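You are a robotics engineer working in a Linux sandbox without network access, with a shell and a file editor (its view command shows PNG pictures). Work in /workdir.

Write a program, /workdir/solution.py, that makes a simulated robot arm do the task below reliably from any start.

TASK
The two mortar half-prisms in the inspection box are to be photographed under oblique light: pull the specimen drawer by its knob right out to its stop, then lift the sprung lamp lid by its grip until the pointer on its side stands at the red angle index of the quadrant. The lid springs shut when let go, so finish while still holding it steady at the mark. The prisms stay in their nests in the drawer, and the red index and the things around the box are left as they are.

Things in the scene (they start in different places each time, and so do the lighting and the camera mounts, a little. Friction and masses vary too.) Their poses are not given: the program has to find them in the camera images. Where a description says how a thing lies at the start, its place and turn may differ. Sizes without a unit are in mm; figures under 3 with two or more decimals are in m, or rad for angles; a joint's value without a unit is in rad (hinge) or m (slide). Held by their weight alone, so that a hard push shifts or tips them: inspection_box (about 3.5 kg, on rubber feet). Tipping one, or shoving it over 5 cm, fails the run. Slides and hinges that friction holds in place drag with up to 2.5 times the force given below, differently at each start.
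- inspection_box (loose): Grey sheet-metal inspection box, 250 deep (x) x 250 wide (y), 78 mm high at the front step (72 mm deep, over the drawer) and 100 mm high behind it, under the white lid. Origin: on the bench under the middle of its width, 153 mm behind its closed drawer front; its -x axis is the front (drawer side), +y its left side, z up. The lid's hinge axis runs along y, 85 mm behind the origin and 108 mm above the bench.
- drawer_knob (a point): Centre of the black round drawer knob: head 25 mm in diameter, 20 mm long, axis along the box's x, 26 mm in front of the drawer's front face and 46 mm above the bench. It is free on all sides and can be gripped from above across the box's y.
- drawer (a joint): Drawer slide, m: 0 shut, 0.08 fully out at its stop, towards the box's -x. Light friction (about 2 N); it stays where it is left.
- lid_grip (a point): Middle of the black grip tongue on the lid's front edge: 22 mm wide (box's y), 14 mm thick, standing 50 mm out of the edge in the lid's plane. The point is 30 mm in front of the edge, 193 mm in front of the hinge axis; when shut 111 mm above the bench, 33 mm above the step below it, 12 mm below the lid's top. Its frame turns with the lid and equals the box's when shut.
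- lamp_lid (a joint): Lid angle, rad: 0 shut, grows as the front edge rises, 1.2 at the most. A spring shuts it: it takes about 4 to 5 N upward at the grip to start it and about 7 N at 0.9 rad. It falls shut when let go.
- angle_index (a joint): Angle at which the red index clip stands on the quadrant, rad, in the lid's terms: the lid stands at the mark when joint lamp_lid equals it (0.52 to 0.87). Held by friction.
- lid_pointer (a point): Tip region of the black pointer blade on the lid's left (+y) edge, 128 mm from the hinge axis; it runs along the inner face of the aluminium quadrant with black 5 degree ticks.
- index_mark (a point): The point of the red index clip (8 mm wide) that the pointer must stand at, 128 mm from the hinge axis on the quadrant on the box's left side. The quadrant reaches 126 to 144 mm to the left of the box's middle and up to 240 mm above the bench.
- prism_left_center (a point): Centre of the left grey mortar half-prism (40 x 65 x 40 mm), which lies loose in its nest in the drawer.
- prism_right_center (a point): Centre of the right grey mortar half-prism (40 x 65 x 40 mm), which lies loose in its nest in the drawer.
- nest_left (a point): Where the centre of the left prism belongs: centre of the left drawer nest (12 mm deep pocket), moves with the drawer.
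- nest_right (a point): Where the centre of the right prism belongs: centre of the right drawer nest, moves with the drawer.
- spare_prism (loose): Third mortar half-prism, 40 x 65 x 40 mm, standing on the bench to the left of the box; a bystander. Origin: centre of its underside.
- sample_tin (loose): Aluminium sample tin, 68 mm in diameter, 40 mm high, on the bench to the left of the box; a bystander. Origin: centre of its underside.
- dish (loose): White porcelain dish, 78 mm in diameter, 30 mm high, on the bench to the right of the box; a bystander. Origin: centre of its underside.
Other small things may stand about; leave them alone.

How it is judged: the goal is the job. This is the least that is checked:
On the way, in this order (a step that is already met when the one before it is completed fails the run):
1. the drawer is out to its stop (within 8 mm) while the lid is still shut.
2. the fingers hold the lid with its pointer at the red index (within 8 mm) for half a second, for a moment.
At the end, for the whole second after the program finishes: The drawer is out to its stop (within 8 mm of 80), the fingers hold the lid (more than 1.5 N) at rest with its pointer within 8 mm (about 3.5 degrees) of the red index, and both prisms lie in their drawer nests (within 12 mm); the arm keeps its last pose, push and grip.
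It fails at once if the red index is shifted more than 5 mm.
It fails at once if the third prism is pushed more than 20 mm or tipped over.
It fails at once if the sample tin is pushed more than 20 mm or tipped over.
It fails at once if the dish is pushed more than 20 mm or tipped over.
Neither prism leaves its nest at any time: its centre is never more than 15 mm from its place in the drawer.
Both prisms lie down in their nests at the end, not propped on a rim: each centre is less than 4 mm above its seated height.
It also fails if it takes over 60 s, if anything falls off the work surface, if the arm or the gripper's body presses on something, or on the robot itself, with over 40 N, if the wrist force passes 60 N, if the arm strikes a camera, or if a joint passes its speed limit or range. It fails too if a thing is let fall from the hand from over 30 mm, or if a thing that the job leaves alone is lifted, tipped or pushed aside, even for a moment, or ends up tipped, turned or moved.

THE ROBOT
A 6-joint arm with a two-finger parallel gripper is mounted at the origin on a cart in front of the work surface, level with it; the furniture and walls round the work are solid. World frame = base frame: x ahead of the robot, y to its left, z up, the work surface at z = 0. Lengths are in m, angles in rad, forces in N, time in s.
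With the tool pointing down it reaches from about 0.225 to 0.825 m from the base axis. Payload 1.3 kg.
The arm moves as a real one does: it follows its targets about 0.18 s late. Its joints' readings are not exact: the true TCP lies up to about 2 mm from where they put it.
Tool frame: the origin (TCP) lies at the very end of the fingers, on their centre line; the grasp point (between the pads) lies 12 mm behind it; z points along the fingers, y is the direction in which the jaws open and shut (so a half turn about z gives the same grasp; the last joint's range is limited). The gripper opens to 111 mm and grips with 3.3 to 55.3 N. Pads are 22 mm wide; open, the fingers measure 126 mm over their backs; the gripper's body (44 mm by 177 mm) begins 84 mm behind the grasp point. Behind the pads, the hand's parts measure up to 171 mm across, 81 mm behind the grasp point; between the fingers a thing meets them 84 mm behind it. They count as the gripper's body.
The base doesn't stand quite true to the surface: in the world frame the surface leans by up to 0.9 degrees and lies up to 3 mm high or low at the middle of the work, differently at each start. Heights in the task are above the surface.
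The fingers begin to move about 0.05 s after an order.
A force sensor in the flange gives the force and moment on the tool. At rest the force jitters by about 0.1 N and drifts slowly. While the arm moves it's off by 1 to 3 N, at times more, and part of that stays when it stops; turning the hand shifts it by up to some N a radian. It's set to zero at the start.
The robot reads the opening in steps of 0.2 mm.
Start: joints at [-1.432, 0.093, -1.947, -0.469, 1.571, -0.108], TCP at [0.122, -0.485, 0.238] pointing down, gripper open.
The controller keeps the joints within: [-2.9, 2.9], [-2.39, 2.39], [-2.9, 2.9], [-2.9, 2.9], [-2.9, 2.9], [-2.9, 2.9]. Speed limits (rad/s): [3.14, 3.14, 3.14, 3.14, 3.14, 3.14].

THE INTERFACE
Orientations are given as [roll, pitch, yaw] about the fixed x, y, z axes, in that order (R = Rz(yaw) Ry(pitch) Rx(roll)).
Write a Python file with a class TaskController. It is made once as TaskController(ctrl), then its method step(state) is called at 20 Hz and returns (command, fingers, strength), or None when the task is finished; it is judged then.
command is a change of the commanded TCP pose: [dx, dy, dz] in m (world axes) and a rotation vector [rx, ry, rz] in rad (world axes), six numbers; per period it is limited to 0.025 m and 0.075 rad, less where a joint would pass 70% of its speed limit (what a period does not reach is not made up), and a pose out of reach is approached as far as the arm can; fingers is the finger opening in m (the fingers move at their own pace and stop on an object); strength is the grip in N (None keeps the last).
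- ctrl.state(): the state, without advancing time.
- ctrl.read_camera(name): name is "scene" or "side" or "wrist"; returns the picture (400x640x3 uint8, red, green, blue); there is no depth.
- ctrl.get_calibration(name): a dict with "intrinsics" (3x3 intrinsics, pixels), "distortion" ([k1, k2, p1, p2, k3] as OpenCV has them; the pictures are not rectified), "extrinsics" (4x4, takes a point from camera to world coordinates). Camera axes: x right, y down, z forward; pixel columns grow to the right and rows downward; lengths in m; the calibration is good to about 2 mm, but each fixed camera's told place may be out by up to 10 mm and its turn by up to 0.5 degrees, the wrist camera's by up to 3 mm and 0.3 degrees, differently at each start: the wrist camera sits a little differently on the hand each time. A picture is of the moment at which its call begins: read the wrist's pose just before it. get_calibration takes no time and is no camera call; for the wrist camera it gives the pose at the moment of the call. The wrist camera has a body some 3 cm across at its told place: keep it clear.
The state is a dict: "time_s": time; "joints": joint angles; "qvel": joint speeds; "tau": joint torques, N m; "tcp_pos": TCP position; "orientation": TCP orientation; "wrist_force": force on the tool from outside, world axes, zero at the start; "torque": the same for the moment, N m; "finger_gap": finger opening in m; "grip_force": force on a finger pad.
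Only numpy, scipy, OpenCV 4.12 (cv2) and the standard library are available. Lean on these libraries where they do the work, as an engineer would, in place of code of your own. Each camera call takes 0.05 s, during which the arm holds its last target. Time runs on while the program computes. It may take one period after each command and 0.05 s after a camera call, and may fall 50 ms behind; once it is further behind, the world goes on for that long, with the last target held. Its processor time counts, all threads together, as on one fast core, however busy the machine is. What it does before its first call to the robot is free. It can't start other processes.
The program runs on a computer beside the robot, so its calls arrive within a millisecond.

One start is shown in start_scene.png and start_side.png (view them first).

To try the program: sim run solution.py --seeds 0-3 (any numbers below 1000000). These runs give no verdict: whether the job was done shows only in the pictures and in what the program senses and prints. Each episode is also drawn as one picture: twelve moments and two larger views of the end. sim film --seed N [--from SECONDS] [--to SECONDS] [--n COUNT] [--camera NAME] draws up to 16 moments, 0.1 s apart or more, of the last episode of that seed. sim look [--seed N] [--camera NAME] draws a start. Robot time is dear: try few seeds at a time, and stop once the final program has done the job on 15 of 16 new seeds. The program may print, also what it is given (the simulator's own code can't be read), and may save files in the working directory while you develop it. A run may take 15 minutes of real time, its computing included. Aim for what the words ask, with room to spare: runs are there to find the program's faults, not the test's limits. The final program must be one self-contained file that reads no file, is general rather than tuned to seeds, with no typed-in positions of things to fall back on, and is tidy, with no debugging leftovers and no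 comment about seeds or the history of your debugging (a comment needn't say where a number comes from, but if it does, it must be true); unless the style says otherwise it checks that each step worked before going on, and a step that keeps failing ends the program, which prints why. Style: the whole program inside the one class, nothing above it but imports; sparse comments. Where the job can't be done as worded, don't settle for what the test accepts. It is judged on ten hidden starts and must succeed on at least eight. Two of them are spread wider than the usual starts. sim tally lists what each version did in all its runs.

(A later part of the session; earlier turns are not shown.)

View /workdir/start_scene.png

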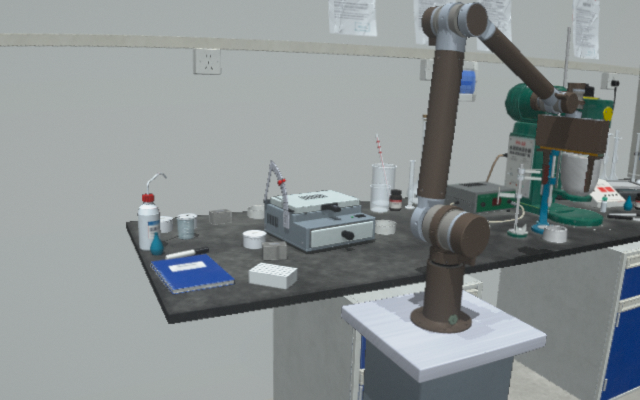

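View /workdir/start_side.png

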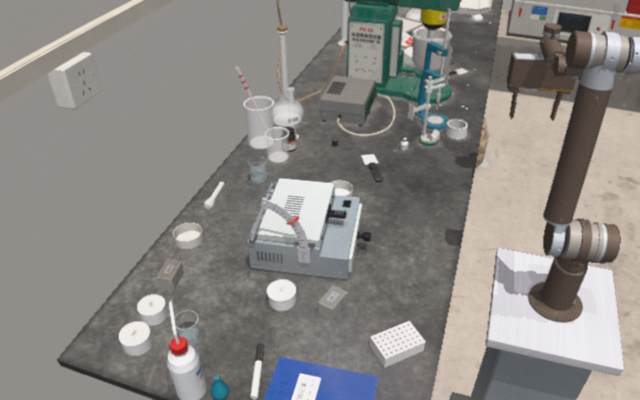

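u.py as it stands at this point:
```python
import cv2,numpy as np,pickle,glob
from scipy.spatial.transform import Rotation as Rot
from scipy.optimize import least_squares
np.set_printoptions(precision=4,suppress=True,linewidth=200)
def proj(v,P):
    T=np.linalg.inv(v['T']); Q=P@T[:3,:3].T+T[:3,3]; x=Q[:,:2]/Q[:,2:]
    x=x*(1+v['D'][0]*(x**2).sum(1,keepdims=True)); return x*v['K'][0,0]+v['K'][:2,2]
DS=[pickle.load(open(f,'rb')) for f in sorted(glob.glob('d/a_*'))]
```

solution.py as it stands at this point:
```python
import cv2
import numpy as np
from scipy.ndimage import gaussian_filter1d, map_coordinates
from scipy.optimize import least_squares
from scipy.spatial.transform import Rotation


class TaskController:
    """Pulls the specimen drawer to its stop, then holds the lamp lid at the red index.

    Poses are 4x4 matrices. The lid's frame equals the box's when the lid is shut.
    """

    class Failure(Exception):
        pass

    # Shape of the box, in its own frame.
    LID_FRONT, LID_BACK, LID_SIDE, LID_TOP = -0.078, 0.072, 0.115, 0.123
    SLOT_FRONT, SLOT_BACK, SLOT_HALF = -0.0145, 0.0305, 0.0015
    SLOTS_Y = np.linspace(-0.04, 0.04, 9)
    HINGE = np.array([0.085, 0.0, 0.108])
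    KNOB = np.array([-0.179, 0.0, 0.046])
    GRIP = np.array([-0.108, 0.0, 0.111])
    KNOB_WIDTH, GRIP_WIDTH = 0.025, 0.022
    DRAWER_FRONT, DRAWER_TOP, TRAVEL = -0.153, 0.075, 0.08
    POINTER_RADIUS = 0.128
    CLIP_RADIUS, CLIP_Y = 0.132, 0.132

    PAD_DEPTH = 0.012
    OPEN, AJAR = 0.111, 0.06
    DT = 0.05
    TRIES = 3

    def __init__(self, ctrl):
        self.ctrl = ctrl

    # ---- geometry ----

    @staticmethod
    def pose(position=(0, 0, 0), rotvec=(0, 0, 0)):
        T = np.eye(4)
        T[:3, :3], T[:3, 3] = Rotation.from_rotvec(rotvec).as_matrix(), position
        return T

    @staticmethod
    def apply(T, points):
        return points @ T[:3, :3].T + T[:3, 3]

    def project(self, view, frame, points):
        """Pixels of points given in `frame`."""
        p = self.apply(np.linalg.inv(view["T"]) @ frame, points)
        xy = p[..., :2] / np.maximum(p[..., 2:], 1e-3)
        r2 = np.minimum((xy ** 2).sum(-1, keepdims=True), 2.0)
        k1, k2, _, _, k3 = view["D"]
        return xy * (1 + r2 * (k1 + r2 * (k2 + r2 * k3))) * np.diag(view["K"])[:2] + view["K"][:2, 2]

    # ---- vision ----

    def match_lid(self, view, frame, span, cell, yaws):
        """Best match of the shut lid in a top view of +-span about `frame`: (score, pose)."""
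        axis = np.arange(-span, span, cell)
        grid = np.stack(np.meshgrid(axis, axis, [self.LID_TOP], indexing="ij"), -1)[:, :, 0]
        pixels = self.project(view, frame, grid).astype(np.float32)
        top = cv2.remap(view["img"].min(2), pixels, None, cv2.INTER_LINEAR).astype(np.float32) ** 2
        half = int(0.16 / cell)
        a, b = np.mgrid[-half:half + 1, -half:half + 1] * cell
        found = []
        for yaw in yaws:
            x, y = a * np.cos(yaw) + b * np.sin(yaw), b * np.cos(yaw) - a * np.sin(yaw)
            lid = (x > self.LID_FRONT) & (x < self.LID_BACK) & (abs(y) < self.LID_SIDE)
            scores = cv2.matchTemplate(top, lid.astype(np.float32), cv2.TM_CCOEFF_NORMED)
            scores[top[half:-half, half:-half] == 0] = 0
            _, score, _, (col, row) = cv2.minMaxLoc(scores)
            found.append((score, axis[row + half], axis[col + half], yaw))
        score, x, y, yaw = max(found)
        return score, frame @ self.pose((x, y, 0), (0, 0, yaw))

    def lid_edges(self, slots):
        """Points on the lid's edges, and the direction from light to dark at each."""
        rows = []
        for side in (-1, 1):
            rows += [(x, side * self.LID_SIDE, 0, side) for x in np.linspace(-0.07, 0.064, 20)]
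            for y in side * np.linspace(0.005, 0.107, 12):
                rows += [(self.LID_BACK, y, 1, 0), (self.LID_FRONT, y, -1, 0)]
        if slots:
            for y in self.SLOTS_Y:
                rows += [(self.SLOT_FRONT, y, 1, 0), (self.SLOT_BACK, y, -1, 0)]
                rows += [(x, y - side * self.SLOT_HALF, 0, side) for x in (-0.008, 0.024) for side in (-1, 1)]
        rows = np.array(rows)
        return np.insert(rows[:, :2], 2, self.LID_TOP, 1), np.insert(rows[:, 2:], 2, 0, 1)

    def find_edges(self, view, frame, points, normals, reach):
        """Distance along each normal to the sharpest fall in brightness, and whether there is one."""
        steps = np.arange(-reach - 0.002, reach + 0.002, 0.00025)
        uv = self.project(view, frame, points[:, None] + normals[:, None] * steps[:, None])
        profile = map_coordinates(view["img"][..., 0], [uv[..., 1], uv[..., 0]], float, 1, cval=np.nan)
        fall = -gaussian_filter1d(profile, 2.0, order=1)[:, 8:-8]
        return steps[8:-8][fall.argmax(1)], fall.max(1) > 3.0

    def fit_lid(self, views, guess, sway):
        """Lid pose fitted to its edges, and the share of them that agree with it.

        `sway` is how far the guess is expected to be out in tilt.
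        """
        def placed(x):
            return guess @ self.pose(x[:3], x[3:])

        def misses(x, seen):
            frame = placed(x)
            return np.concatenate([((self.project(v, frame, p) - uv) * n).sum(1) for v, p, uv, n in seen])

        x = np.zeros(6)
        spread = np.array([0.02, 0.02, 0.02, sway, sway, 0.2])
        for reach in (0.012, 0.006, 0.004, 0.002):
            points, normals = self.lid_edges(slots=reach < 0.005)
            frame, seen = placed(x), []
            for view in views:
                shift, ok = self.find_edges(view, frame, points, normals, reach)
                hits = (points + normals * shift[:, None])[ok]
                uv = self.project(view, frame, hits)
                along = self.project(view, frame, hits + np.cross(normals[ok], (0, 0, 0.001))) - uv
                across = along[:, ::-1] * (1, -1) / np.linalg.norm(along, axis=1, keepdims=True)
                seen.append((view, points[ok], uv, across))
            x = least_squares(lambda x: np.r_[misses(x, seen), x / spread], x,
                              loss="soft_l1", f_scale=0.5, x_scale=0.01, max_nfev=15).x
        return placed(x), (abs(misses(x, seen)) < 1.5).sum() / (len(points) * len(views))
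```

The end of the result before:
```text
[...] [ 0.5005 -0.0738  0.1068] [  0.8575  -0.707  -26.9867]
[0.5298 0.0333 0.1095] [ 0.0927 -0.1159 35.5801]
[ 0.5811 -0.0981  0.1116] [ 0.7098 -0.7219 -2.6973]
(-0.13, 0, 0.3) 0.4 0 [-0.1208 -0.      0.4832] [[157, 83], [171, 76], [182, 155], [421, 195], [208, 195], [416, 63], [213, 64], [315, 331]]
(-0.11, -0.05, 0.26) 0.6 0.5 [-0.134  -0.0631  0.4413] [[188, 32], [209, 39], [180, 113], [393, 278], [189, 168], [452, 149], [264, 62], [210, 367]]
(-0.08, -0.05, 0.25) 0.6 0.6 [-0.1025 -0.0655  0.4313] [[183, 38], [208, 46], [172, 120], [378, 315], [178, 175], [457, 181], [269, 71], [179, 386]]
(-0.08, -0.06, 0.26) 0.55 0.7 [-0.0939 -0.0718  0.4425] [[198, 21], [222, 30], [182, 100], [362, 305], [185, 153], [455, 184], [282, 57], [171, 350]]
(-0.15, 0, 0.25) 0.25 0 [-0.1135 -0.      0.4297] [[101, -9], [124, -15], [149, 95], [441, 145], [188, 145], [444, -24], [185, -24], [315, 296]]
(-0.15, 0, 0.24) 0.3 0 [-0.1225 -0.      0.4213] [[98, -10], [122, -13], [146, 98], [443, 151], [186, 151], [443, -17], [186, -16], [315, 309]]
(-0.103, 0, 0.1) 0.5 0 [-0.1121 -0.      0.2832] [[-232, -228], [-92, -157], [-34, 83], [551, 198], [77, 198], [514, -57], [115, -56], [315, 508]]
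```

```bash
cd /workdir; python3 - <<'E'
s=open('solution.py').read()
s=s.replace("-0.078, 0.072, 0.115, 0.123","-0.078, 0.0738, 0.1163, 0.123").replace("-0.0145, 0.0305, 0.0015","-0.012, 0.033, 0.0013")
s=s.replace("""    POINTER_RADIUS = 0.128
    CLIP_RADIUS, CLIP_Y = 0.132, 0.132
""","""    POINTER_RADIUS, CLIP_Y, CLIP_WIDTH = 0.128, 0.126, 0.008
""")
s=s.replace("""        self.ctrl = ctrl

""","""        self.ctrl = ctrl
        self.state = ctrl.state()
        self.target = self.hand()
        self.fingers, self.strength = self.OPEN, 20.0
        self.tare = np.zeros(3)
        self.box = self.index = None
        self.script = self.run()

    def step(self, state):
        self.state = state
        try:
            target = next(self.script, None)
        except self.Failure as why:
            print(f"Stopped: {why}")
            return None
        if target is None:
            return None
        command, self.target = self.between(self.target, target), target
        return command, self.fingers, self.strength

    # ---- the job: generators that yield one hand pose per period ----

    def run(self):
        for stage in (self.survey, self.open_drawer, self.raise_lid):
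            for attempt in range(1, self.TRIES + 1):
                try:
                    yield from stage()
                    break
                except self.Failure as why:
                    if attempt == self.TRIES or self.state["time_s"] > 45:
                        raise
                    print(f"Trying again: {why}")

    def survey(self):
        \"\"\"Finds the box with the side camera, then measures it and the index from close by.\"\"\"
        score, box = self.match_lid(self.look("side"), self.pose((0.6, 0, 0)), 0.52, 0.005, np.arange(-1.4, 1.4, 0.07))
        self.require(score > 0.5, "the side camera does not show the box")
        if self.target[2, 3] < 0.3 and self.box is None:
            x, y, z = self.target[:3, 3]
            yield from self.move(self.pose((-0.15 * x, -0.15 * y, 0.4 - z)) @ self.target)
        self.box = box
        yield from self.go(self.overview())
        above = self.look("wrist")
        score, self.box = self.match_lid(above, self.box, 0.24, 0.003, np.arange(-0.24, 0.25, 0.03))
        self.require(score > 0.5, "the wrist camera does not show the box")
        yield from self.go(self.grasp_pose((-0.09, -0.05, 0.27), 0.6, 0.55))
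        aslant = self.look("wrist")
        self.box, agreement = self.fit_lid([above, aslant], self.box, 0.003)
        self.require(agreement > 0.5, "the lid's outline does not fit the pictures")
        self.index = self.index_angle(aslant, self.fit_lid([aslant], self.box, 0.02)[0], 0.35, 1.05)

    def open_drawer(self):
        out = -self.box[:3, 0]
        grasp = self.grasp_pose(self.KNOB, 0.0)
        self.fingers = self.AJAR
        yield from self.go(self.pose((0, 0, 0.11)) @ grasp)
        try:
            yield from self.take(grasp, self.KNOB_WIDTH, 20.0)
            pulled, stopped = yield from self.pull(out)
        finally:
            yield from self.let_go()
        yield from self.go(self.overview())
        view = self.look("wrist")
        box, agreement = self.fit_lid([view], self.box, 0.003)
        self.require(agreement > 0.5, "the box is no longer where it was")
        if np.linalg.norm((box - self.box)[:2, 3]) > 0.003:
            self.box = box
        print('DBG', self.between(self.box, box), agreement)
        seen = self.drawer_travel(view, box)
        print(f"Drawer: pulled {pulled * 1000:.1f} mm, seen {seen * 1000:.1f} mm out", stopped)

    def pull(self, out):
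        \"\"\"Pulls along `out` until the stop is felt: (distance, whether it was felt).\"\"\"
        start, across = self.hand()[:3, 3], self.box[:3, 1:3]
        drag, speed, sent, stopped = [0.0], 0.0, 0.0, False
        while sent < self.TRAVEL + 0.015 and not stopped:
            pulled, load = (self.hand()[:3, 3] - start) @ out, -self.force() @ out
            if pulled < self.TRAVEL - 0.006:
                drag.append(load)
                stopped = load > 16
            else:
                stopped = load > np.median(drag[-12:]) + 4
            speed = min(speed + 0.004, np.clip(1.5 * (self.TRAVEL - sent), 0.008, 0.04))
            sent += speed * self.DT
            yield self.pose(out * speed * self.DT + self.give(across)) @ self.target
        yield from self.move(self.pose(out * ((self.hand() - self.target)[:3, 3] @ out) / 2) @ self.target)
        return pulled, stopped

    def raise_lid(self):
        tilt = np.interp(np.linalg.norm(self.box[:2, 3]), (0.52, 0.68), (0.4, 0.6))
        grasp = self.grasp_pose(self.GRIP, tilt)
        self.fingers = self.AJAR
        yield from self.go(grasp @ self.pose((0, 0, -0.06)))
        yield from self.take(grasp, self.GRIP_WIDTH, 45.0)
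        self.look("wrist")
        self.angle = 0.0
        yield from self.swing(self.index)
        for _ in range(3):
            yield from self.wait(0.8)
            view = self.look("wrist")
            lid, agreement = self.fit_lid([view], self.lid_pose(self.angle), 0.02)
            print('DBG', self.index, self.between(self.lid_pose(self.angle), lid), agreement)
            print(self.index_angle(view, lid, -0.2, 0.3))
        self.look("side"); self.look("scene")

    def swing(self, goal):
        \"\"\"Turns the hand about the hinge to lid angle `goal`, giving way to forces off the arc.\"\"\"
        start = self.angle
        for share in self.ramp(0.5 + abs(goal - start) / 0.2):
            before, self.angle = self.lid_pose(self.angle), start + share * (goal - start)
            lid = self.lid_pose(self.angle)
            yield self.pose(self.give(lid[:3, :2])) @ lid @ np.linalg.inv(before) @ self.target

    # ---- motion ----

    def ramp(self, seconds):
        return (1 - np.cos(np.linspace(0, np.pi, int(seconds / self.DT) + 2)[1:])) / 2

    def wait(self, seconds):
        for _ in range(round(seconds / self.DT)):
            yield self.target

    def move(self, goal, speed=0.25):
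        start, change = self.target, self.between(self.target, goal)
        for share in self.ramp(0.25 + max(np.linalg.norm(change[:3]) / speed, np.linalg.norm(change[3:]) / 0.8)):
            turned = self.pose(rotvec=share * change[3:]) @ start
            turned[:3, 3] = start[:3, 3] + share * change[:3]
            yield turned

    def go(self, goal):
        \"\"\"Moves through free space and makes up for any offset left on arrival.\"\"\"
        for _ in range(self.TRIES):
            yield from self.move(goal)
            yield from self.wait(0.6)
            miss = self.between(self.hand(), goal)
            if np.linalg.norm(miss[:3]) < 0.004 and np.linalg.norm(miss[3:]) < 0.015:
                return
            self.target = self.hand()
        raise self.Failure("the arm does not reach its target")

    def take(self, grasp, width, strength):
        \"\"\"Moves in and closes on a part `width` wide, letting it centre the hand.\"\"\"
        self.tare = self.state["wrist_force"]
        for target in self.move(grasp, 0.08):
            self.require(np.linalg.norm(self.force()) < 14, "the fingers met something on the way in")
            yield target
        yield from self.wait(0.5)
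        self.tare = self.state["wrist_force"]
        self.strength = 8.0
        for self.fingers in np.linspace(width + 0.02, width - 0.015, 20):
            yield self.pose(self.give(grasp[:3, 1:2], 1.5)) @ self.target
        for self.strength in np.linspace(8.0, strength, 12):
            yield self.pose(self.give(grasp[:3, 1:2], 1.5)) @ self.target
        self.require(self.holding(width), "the fingers did not close on the part")

    def let_go(self):
        self.fingers = self.AJAR
        yield from self.wait(0.6)
        yield from self.move(self.target @ self.pose((0, 0, -0.11)))
        self.fingers = self.OPEN

    def give(self, axes, slack=3.0):
        \"\"\"One period's yielding to the force along the columns of `axes`.\"\"\"
        load = self.force() @ axes
        return axes @ np.clip(0.0006 * (load - np.clip(load, -slack, slack)), -0.01, 0.01) * self.DT

    # ---- sensing ----

    def require(self, condition, why):
        if not condition:
            raise self.Failure(why)

    def hand(self):
        return self.pose(self.state["tcp_pos"], Rotation.from_euler("xyz", self.state["orientation"]).as_rotvec())

    def force(self):
        return np.subtract(self.state["wrist_force"], self.tare)

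    def holding(self, width):
        return abs(self.state["finger_gap"] - width) < 0.004 and self.state["grip_force"] > 5

    def look(self, camera):
        cal = self.ctrl.get_calibration(camera)
        return {"K": np.array(cal["intrinsics"]), "D": cal["distortion"], "T": np.array(cal["extrinsics"]),
                "img": self.ctrl.read_camera(camera)}

""")
s=s.replace("""    def project(self""","""    @staticmethod
    def between(a, b):
        return np.r_[b[:3, 3] - a[:3, 3], Rotation.from_matrix(b[:3, :3] @ a[:3, :3].T).as_rotvec()]

    def grasp_pose(self, point, tilt, yaw=0.0):
        \"\"\"Hand pose with the pads at a point of the box, fingers down and `tilt` towards its back.\"\"\"
        turn = Rotation.from_euler("xyz", (np.pi, -tilt, yaw)).as_rotvec()
        return self.box @ self.pose(point, turn) @ self.pose((0, 0, self.PAD_DEPTH))

    def overview(self):
        return self.grasp_pose((-0.15, 0, 0.29), 0.38)

    def lid_pose(self, angle):
        return self.box @ self.pose(self.HINGE, (0, angle, 0)) @ self.pose(-self.HINGE)

    def project(self""")
s+='''
    def index_angle(self, view, lid, low, high):
        """Angle from the lid up to the red clip, read on the clip's inner face."""
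        angles, radii = np.arange(low, high, 0.002), np.linspace(0.116, 0.136, 11)[:, None]
        face = np.stack(np.broadcast_arrays(-radii * np.cos(angles), self.CLIP_Y, radii * np.sin(angles)), -1)
        pixels = self.project(view, lid, face + self.HINGE).astype(np.float32)
        colour = cv2.remap(view["img"], pixels, None, cv2.INTER_LINEAR).astype(float)
        red = colour[..., 0] > 1.6 * colour[..., 1:].max(-1) + 8
        self.require(red.sum() > 30, "the red index is not in sight")
        return np.median(angles[red.nonzero()[1]])

    def drawer_travel(self, view, box):
        """How far out the drawer's white front is seen, if it is near the stop; else 0."""
        points = np.array([(self.DRAWER_FRONT - self.TRAVEL, y, self.DRAWER_TOP) for y in np.linspace(-0.09, 0.09, 19)])
        shift, ok = self.find_edges(view, box, points, np.tile((-1.0, 0, 0), (len(points), 1)), 0.012)
        return self.TRAVEL + np.median(shift[ok]) if ok.mean() > 0.5 else 0.0
'''
open('solution.py','w').write(s)
E
cat > mk.sh <<'E'
# builds dbg.py: the solution plus a recorder
sed 's/^class TaskController:/class Base:/' solution.py > dbg.py
cat >> dbg.py <<'X'

import pickle
np.set_printoptions(precision=4,suppress=True,linewidth=200)
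class TaskController(Base):
    def __init__(s,c):
        s.L=[];s.V=[];super().__init__(c)
    def look(s,n):
        v=super().look(n); s.V.append(dict(v,name=n,st=s.state,angle=getattr(s,'angle',None))); return v
    def step(s,st):
        r=super().step(st); s.L.append(dict(st,target=s.target,tare=s.tare,fingers=s.fingers,angle=getattr(s,'angle',None)))
        if r is None:
            n='d/r_%d_%d.pkl'%tuple(s.box[:2,3]*100); q=np.array([l['joints'] for l in s.L])
            print(n,'box',s.box[:3,3],Rotation.from_matrix(s.box[:3,:3]).as_euler('xyz',True),'qmax',abs(q).max(0).round(2))
            pickle.dump((s.V,s.L,s.box,s.index),open(n,'wb'))
        return r
X
E
sh mk.sh; sim run dbg.py --seeds 0-1
```

```text
seed 0: ran (32.5 s)
  peaks (forces smoothed over 0.04 s; joint_speed as a share of its limit): {'wrist_N': 15.9, 'joint_speed': 0.51}
  printed:
    DBG [-0.0006  0.0006  0.0012  0.001   0.0009 -0.0007] 0.9929577464788732
    Drawer: pulled 80.0 mm, seen 82.5 mm out True
    DBG 0.8200000000000004 [-0.0042  0.0004  0.0023 -0.001  -0.0153 -0.0023] 0.528169014084507
    0.04800000000000021
    DBG 0.8200000000000004 [-0.0042  0.0004  0.0023 -0.001  -0.0152 -0.0027] 0.528169014084507
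    0.04600000000000021
    DBG 0.8200000000000004 [-0.0043  0.0004  0.0024 -0.0007 -0.0155 -0.0026] 0.45774647887323944
    0.04800000000000021
    d/r_69_-10.pkl box [ 0.6912 -0.1019  0.0013] [ 0.6381 -0.4932 -2.7653] qmax [1.45 0.68 2.4  1.93 2.07 0.92]
seed 1: ran (33.3 s)
  peaks (forces smoothed over 0.04 s; joint_speed as a share of its limit): {'wrist_N': 15.26, 'joint_speed': 0.41}
  printed:
    DBG [-0.0002  0.0006  0.0004  0.0004  0.002  -0.0007] 1.0
    Drawer: pulled 79.9 mm, seen 82.8 mm out True
    DBG 0.6460000000000002 [-0.0023  0.005  -0.0011  0.1016  0.0418 -0.0685] 0.4859154929577465
    0.024000000000000188
    DBG 0.6460000000000002 [-0.0024  0.0049 -0.0011  0.1008  0.0425 -0.0686] 0.47183098591549294
    0.02500000000000019
    DBG 0.6460000000000002 [-0.0022  0.005  -0.0012  0.1021  0.0416 -0.0678] 0.4859154929577465
    0.02600000000000019
    d/r_61_9.pkl box [ 0.6176  0.0984 -0.0002] [ 0.0343  0.01   35.5713] qmax [1.45 0.53 2.49 1.7  2.17 1.46]
seed 0 drawn, picture: /workdir/pics/film_6_0.png
seed 1 drawn, picture: /workdir/pics/film_6_1.png
2 run
```

```bash
cd /workdir; cat > pl.py <<'E'
from u import *
import sys
from solution import TaskController as C
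c=C.__new__(C)
def plot(t,Y,lim,name):
    im=np.full((220,1600,3),255,'u1')
    for k in range(0,40):cv2.line(im,(k*40,0),(k*40,220),(230,)*3 if k%5 else (170,)*3)
    for k in (10,60,110,160,210):cv2.line(im,(0,k),(1600,k),(200,)*3)
    for y,col in zip(Y.T,[(0,0,255),(0,160,0),(255,0,0)]): cv2.polylines(im,[np.c_[t*40,110-y/lim*100].astype('i4')],False,col,1,cv2.LINE_AA)
    cv2.putText(im,f'{name} +-{lim}',(5,22),0,.6,(0,0,0));return im
P=[];I=[]
for f in sys.argv[1:]:
    V,L,B,ix=pickle.load(open(f,'rb')); g=lambda k:np.array([l[k] for l in L]); t=g('time_s')
    P+=[plot(t,(g('wrist_force')-g('tare'))@B[:3,:3],16,'F'),plot(t,(g('tcp_pos')-g('target')[:,:3,3])@B[:3,:3]*1e3,10,'err'),plot(t,np.c_[g('finger_gap')*1e3,g('grip_force')],60,'grip')]
    W=[v for v in V if v['name']=='wrist']; I.append(np.vstack([v['img'] for v in W[1:4]+W[-1:]]))
cv2.imwrite('z.png',np.vstack(P));cv2.imwrite('m.png',np.hstack(I)[...,::-1])
E
python3 pl.py d/r_69_-10.pkl d/r_61_9.pkl
```

View /workdir/m.png

View /workdir/z.png

View /workdir/pics/film_6_0.png

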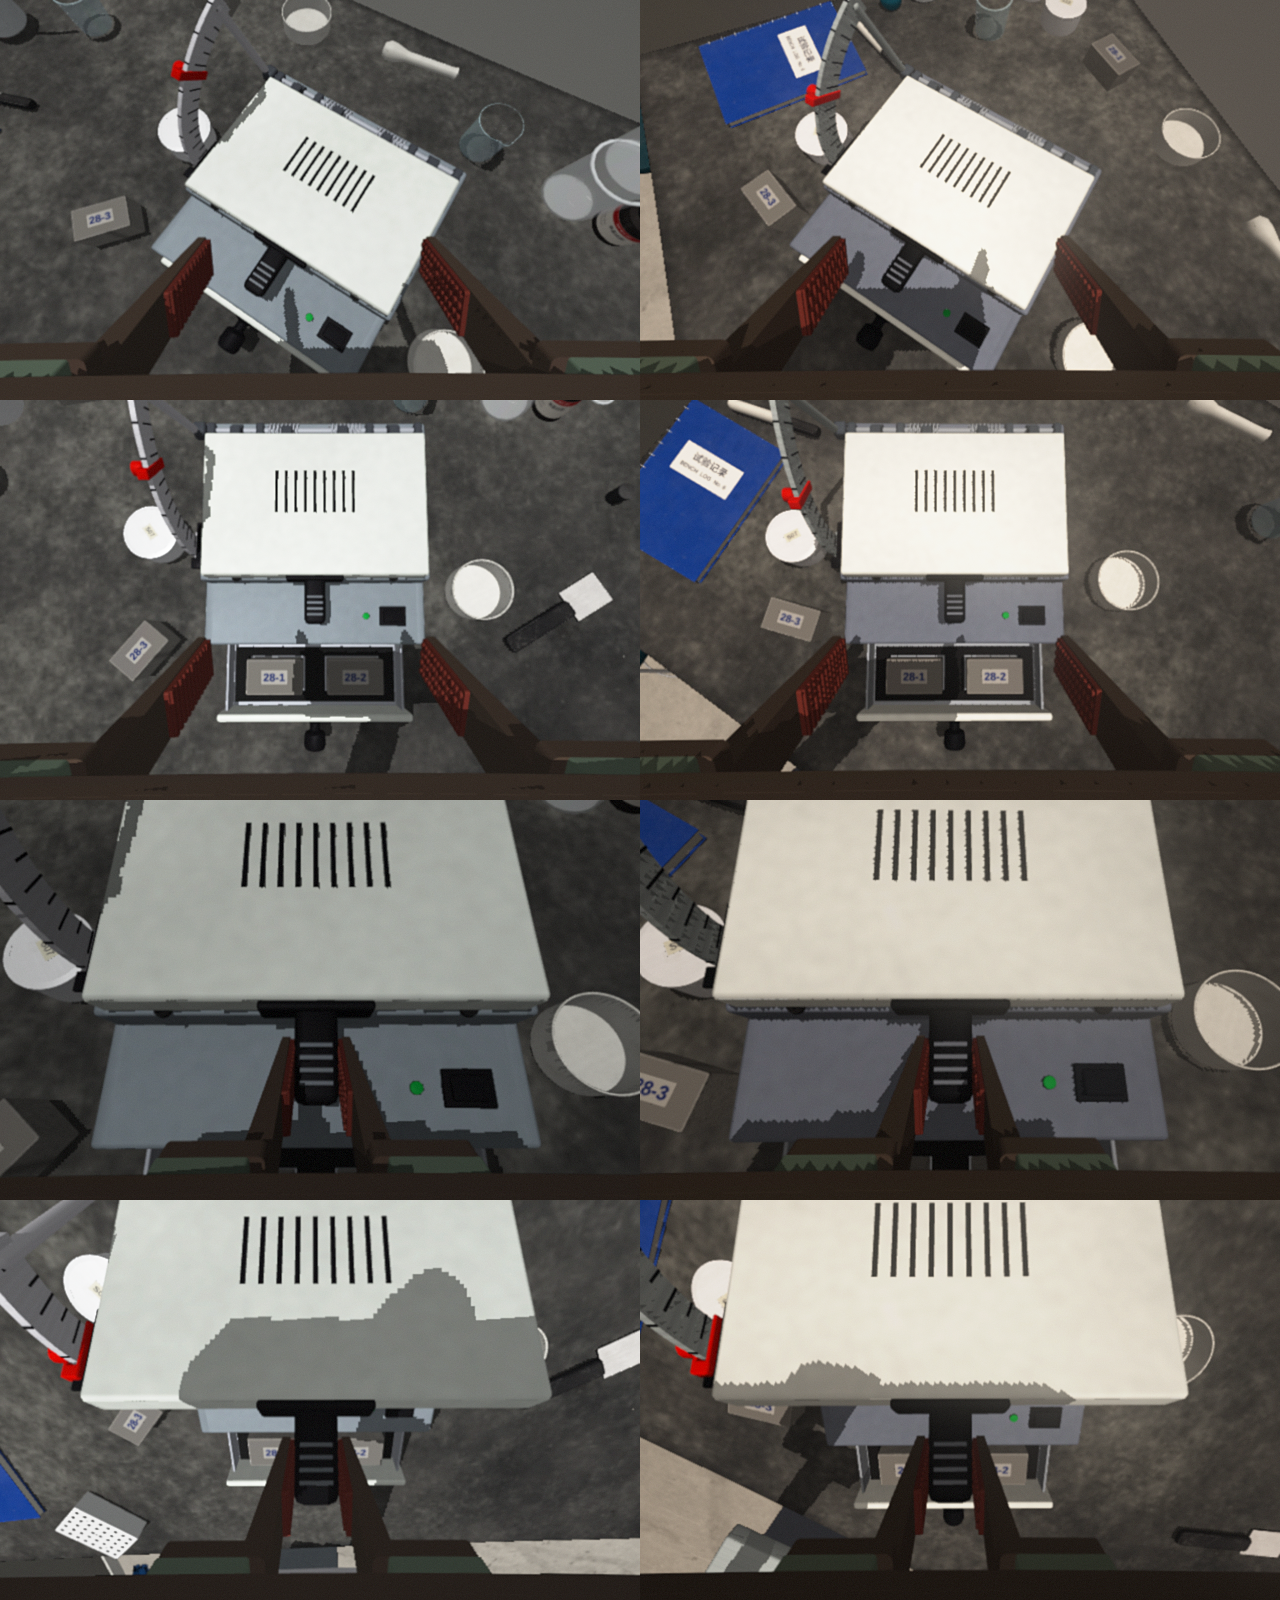

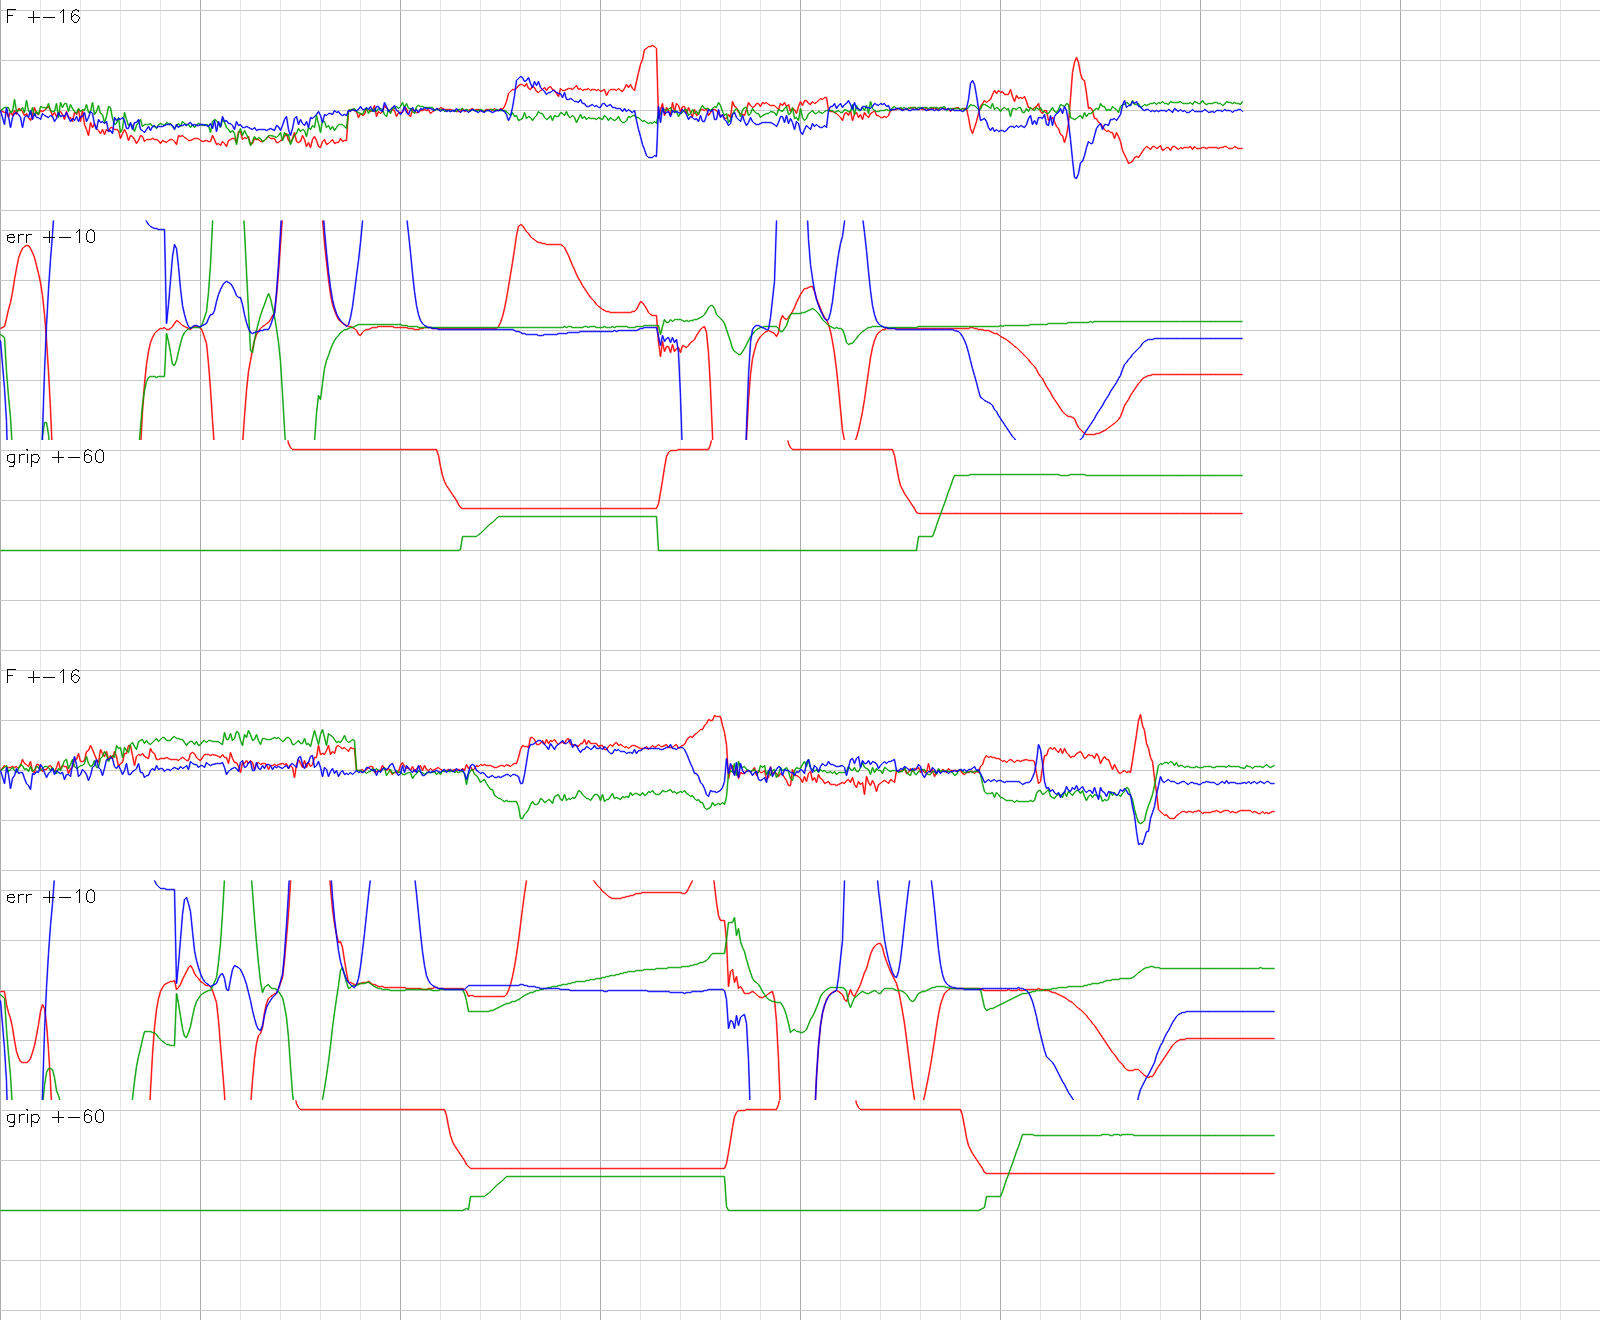

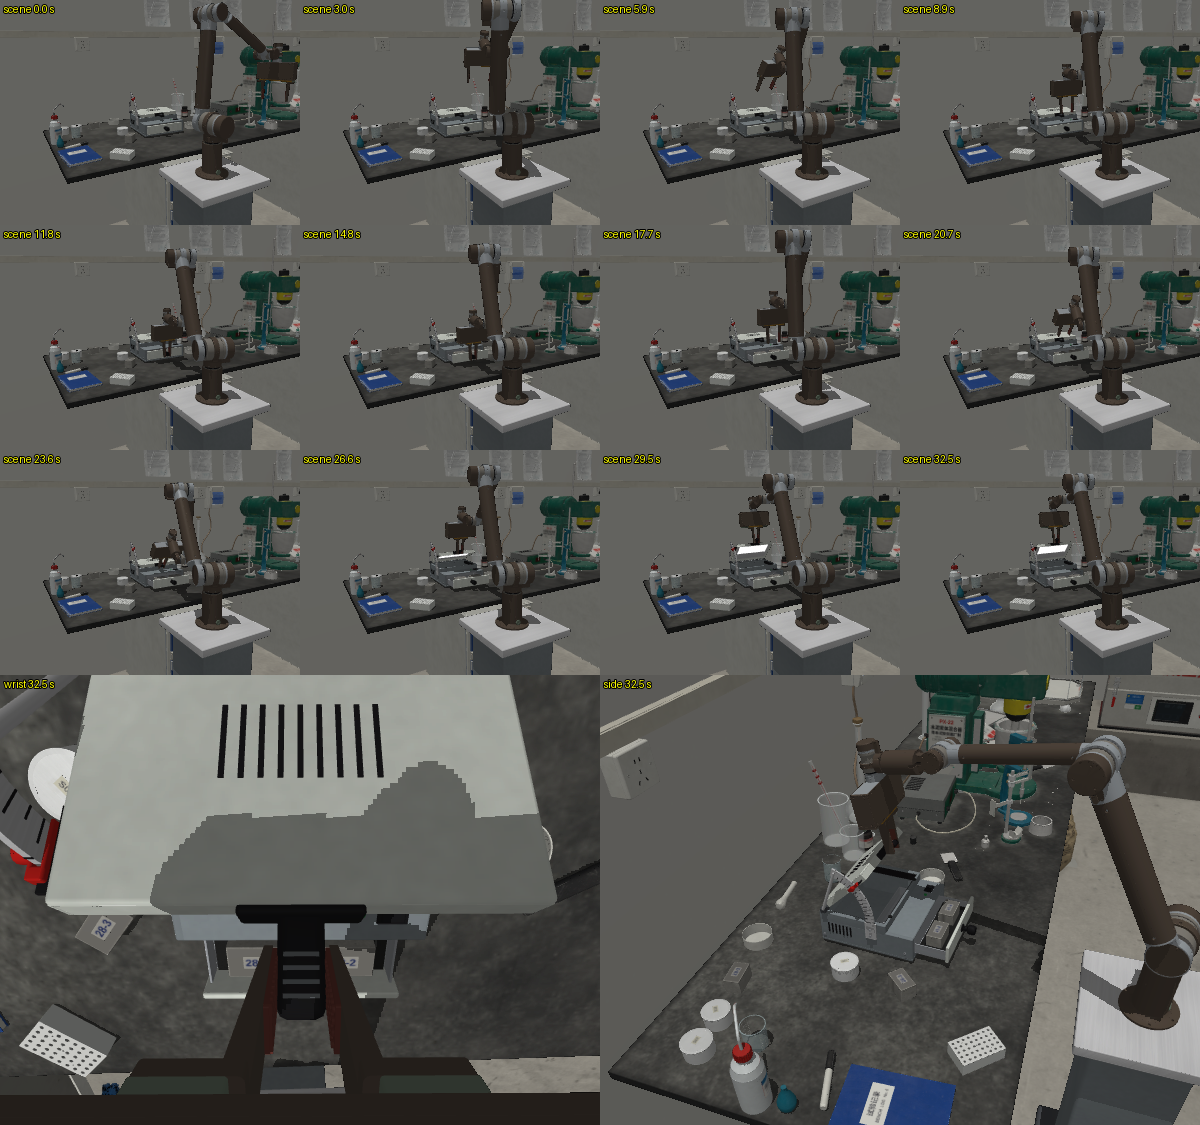

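```bash
cd /workdir; python3 - <<'E'
s=open('solution.py').read()
s=s.replace('view["img"][..., 0], [uv','view["img"][..., 1], [uv')
s=s.replace("def fit_lid(self, views, guess, sway):","def fit_lid(self, views, guess, sway, reaches=(0.012, 0.006, 0.004, 0.002)):").replace("in (0.012, 0.006, 0.004, 0.002):","in reaches:")
s=s.replace('''            x = least_squares(lambda x: np.r_[misses(x, seen), x / spread], x,
                              loss="soft_l1", f_scale=0.5, x_scale=0.01, max_nfev=15).x''','''            x = least_squares(lambda x: np.r_[np.arcsinh(3 * misses(x, seen)) / 3, x / spread], x,
                              x_scale=0.01, max_nfev=15).x''')
open('solution.py','w').write(s)
E
cat > f.py <<'E'
from u import *
from solution import TaskController as C
c=C.__new__(C); rows=[]
def hand(st): c.state=st; return c.hand()
def polar(v,F,y,a0,a1):
    A,R=np.meshgrid(np.radians(np.linspace(a0,a1,900)),np.linspace(.165,.105,300))
    im=cv2.remap(v['img'],c.project(v,F,np.stack([-R*np.cos(A),R*0+y,R*np.sin(A)],-1)+c.HINGE).astype('f4'),None,cv2.INTER_CUBIC);im=(255*(im/255)**.6).astype('u1')
    for a in range(a0,a1,5): x=int((a-a0)/(a1-a0)*899);cv2.line(im,(x,0),(x,300),(0,255,0) if a else (255,255,0))
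    return im
for f in ['d/r_69_-10.pkl','d/r_61_9.pkl']:
    V,L,B,ix=pickle.load(open(f,'rb'));c.box=B
    for l in L[::4]:
        if l['angle'] and .4<l['angle']<.645: print(round(l['angle'],2),l['qvel'],l['tau'][:4],(l['wrist_force']-l['tare'])@B[:3,:3])
    W=[v for v in V if v['name']=='wrist']
    F=c.fit_lid([W[1]],B,.02)[0];print(ix,c.index_angle(W[1],F,.3,1.05),c.between(B,F))
    F0,q0=c.fit_lid([W[3]],B,.003,(.006,.004,.002)); G=hand(W[-1]['st'])@np.linalg.inv(hand(W[3]['st']))@F0
    F1,q1=c.fit_lid([W[-1]],G,.01,(.006,.004,.002));print(c.between(B,F0),q0,c.between(np.eye(4),np.linalg.inv(G)@F1),q1)
    for X in (G,F1):
        d=(c.apply(X,c.GRIP)-c.apply(F0,c.GRIP))@B[:3,:3]+c.GRIP-c.HINGE; print(np.arctan2(d[2],-d[0])-np.arctan2(3,193),np.hypot(d[0],d[2]))
    rows+=[np.hstack([polar(W[1],F,.128,-10,60),polar(W[-1],F1,.128,-20,30)])]
    r=[]
    for v in V[-2:]:
        p=c.project(v,F1,np.array([-.043,.13,.108]));r.append(cv2.resize(cv2.getRectSubPix(v['img'],(90,50),tuple(p)),None,fx=10,fy=10,interpolation=cv2.INTER_CUBIC))
    rows.append(np.hstack(r))
cv2.imwrite('m.png',np.vstack(rows)[...,::-1])
E
python3 f.py
```

View /workdir/m.png

```text
0.43 [ 0.0311 -0.0699  0.3126  0.652  -0.0693  0.0117] [  1.5317 -21.465   11.4535  -1.151 ] [-1.4891 -0.0483 -0.91  ]
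0.49 [ 0.0309 -0.0285  0.3454  0.6609 -0.0684 -0.0355] [  1.4679 -21.3264  12.3813  -1.26  ] [-2.9072  0.1136 -0.4533]
0.54 [ 0.026   0.0064  0.3685  0.6184 -0.0565  0.018 ] [  1.5152 -19.3478  13.0926  -1.3733] [-4.026   1.0684 -0.1335]
0.59 [ 0.0279  0.0433  0.3815  0.5884 -0.0546  0.0231] [  1.5764 -13.5367  13.3345  -1.0617] [  7.6207  -1.5371 -10.7879]
0.64 [ 0.0245  0.0787  0.3885  0.5626 -0.0553  0.025 ] [  1.6447 -13.0734  14.4223  -1.2316] [ 4.8983 -1.3035 -8.2096]
0.8200000000000004 0.8200000000000005 [-0.0003 -0.      0.0002  0.0024  0.002   0.0008]
[-0.0002 -0.0001  0.0002  0.0011 -0.0009 -0.0002] 0.7535211267605634 [ 0.0029  0.0001  0.0038 -0.0004 -0.0229  0.0079] 0.6056338028169014
0.8014964413787302 0.1946399878189971
0.8083886668156879 0.19428124146595116
0.44 [ 0.0895 -0.0416  0.2849  0.5377 -0.1792  0.0546] [  3.7605 -19.2865  10.2694  -0.7561] [ 0.8467 -3.5967 -3.7913]
0.48 [ 0.0796 -0.0137  0.2893  0.5011 -0.157   0.0713] [  3.9731 -19.3747  11.075   -0.8729] [-0.2492 -3.753  -3.4918]
0.53 [ 0.0827  0.0053  0.2855  0.4557 -0.1457  0.0763] [  3.8125 -16.7736  11.6047  -0.9289] [-0.3529 -4.0643 -3.9938]
0.57 [ 0.0731  0.0141  0.2643  0.3944 -0.1206  0.0691] [  3.6817 -10.7763  12.0824  -0.6951] [  7.9895  -8.4183 -11.9314]
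0.6 [ 0.0575  0.0458  0.2363  0.3498 -0.1068  0.0603] [  3.8315 -10.3584  12.9354  -0.8617] [ 4.2046 -6.6486 -9.7911]
0.62 [ 0.053   0.0486  0.2185  0.2969 -0.093   0.053 ] [ 3.8045 -8.4841 14.0318 -1.5438] [-1.4152 -2.5185 -5.7631]
0.64 [ 0.0327  0.0351  0.1466  0.1969 -0.0585  0.0377] [ 3.9922 -6.7923 15.294  -2.479 ] [-6.919   0.8909 -1.7701]
0.6460000000000002 0.6460000000000004 [-0.0008 -0.0015  0.0005 -0.005   0.0041  0.0007]
[ 0.0002  0.0008 -0.0005  0.0021  0.0011 -0.    ] 0.7746478873239436 [ 0.002  -0.0011  0.004  -0.0097 -0.0201  0.0006] 0.6056338028169014
0.6188473345595338 0.1938740142166609
0.6284001286159959 0.19402633501909505
```

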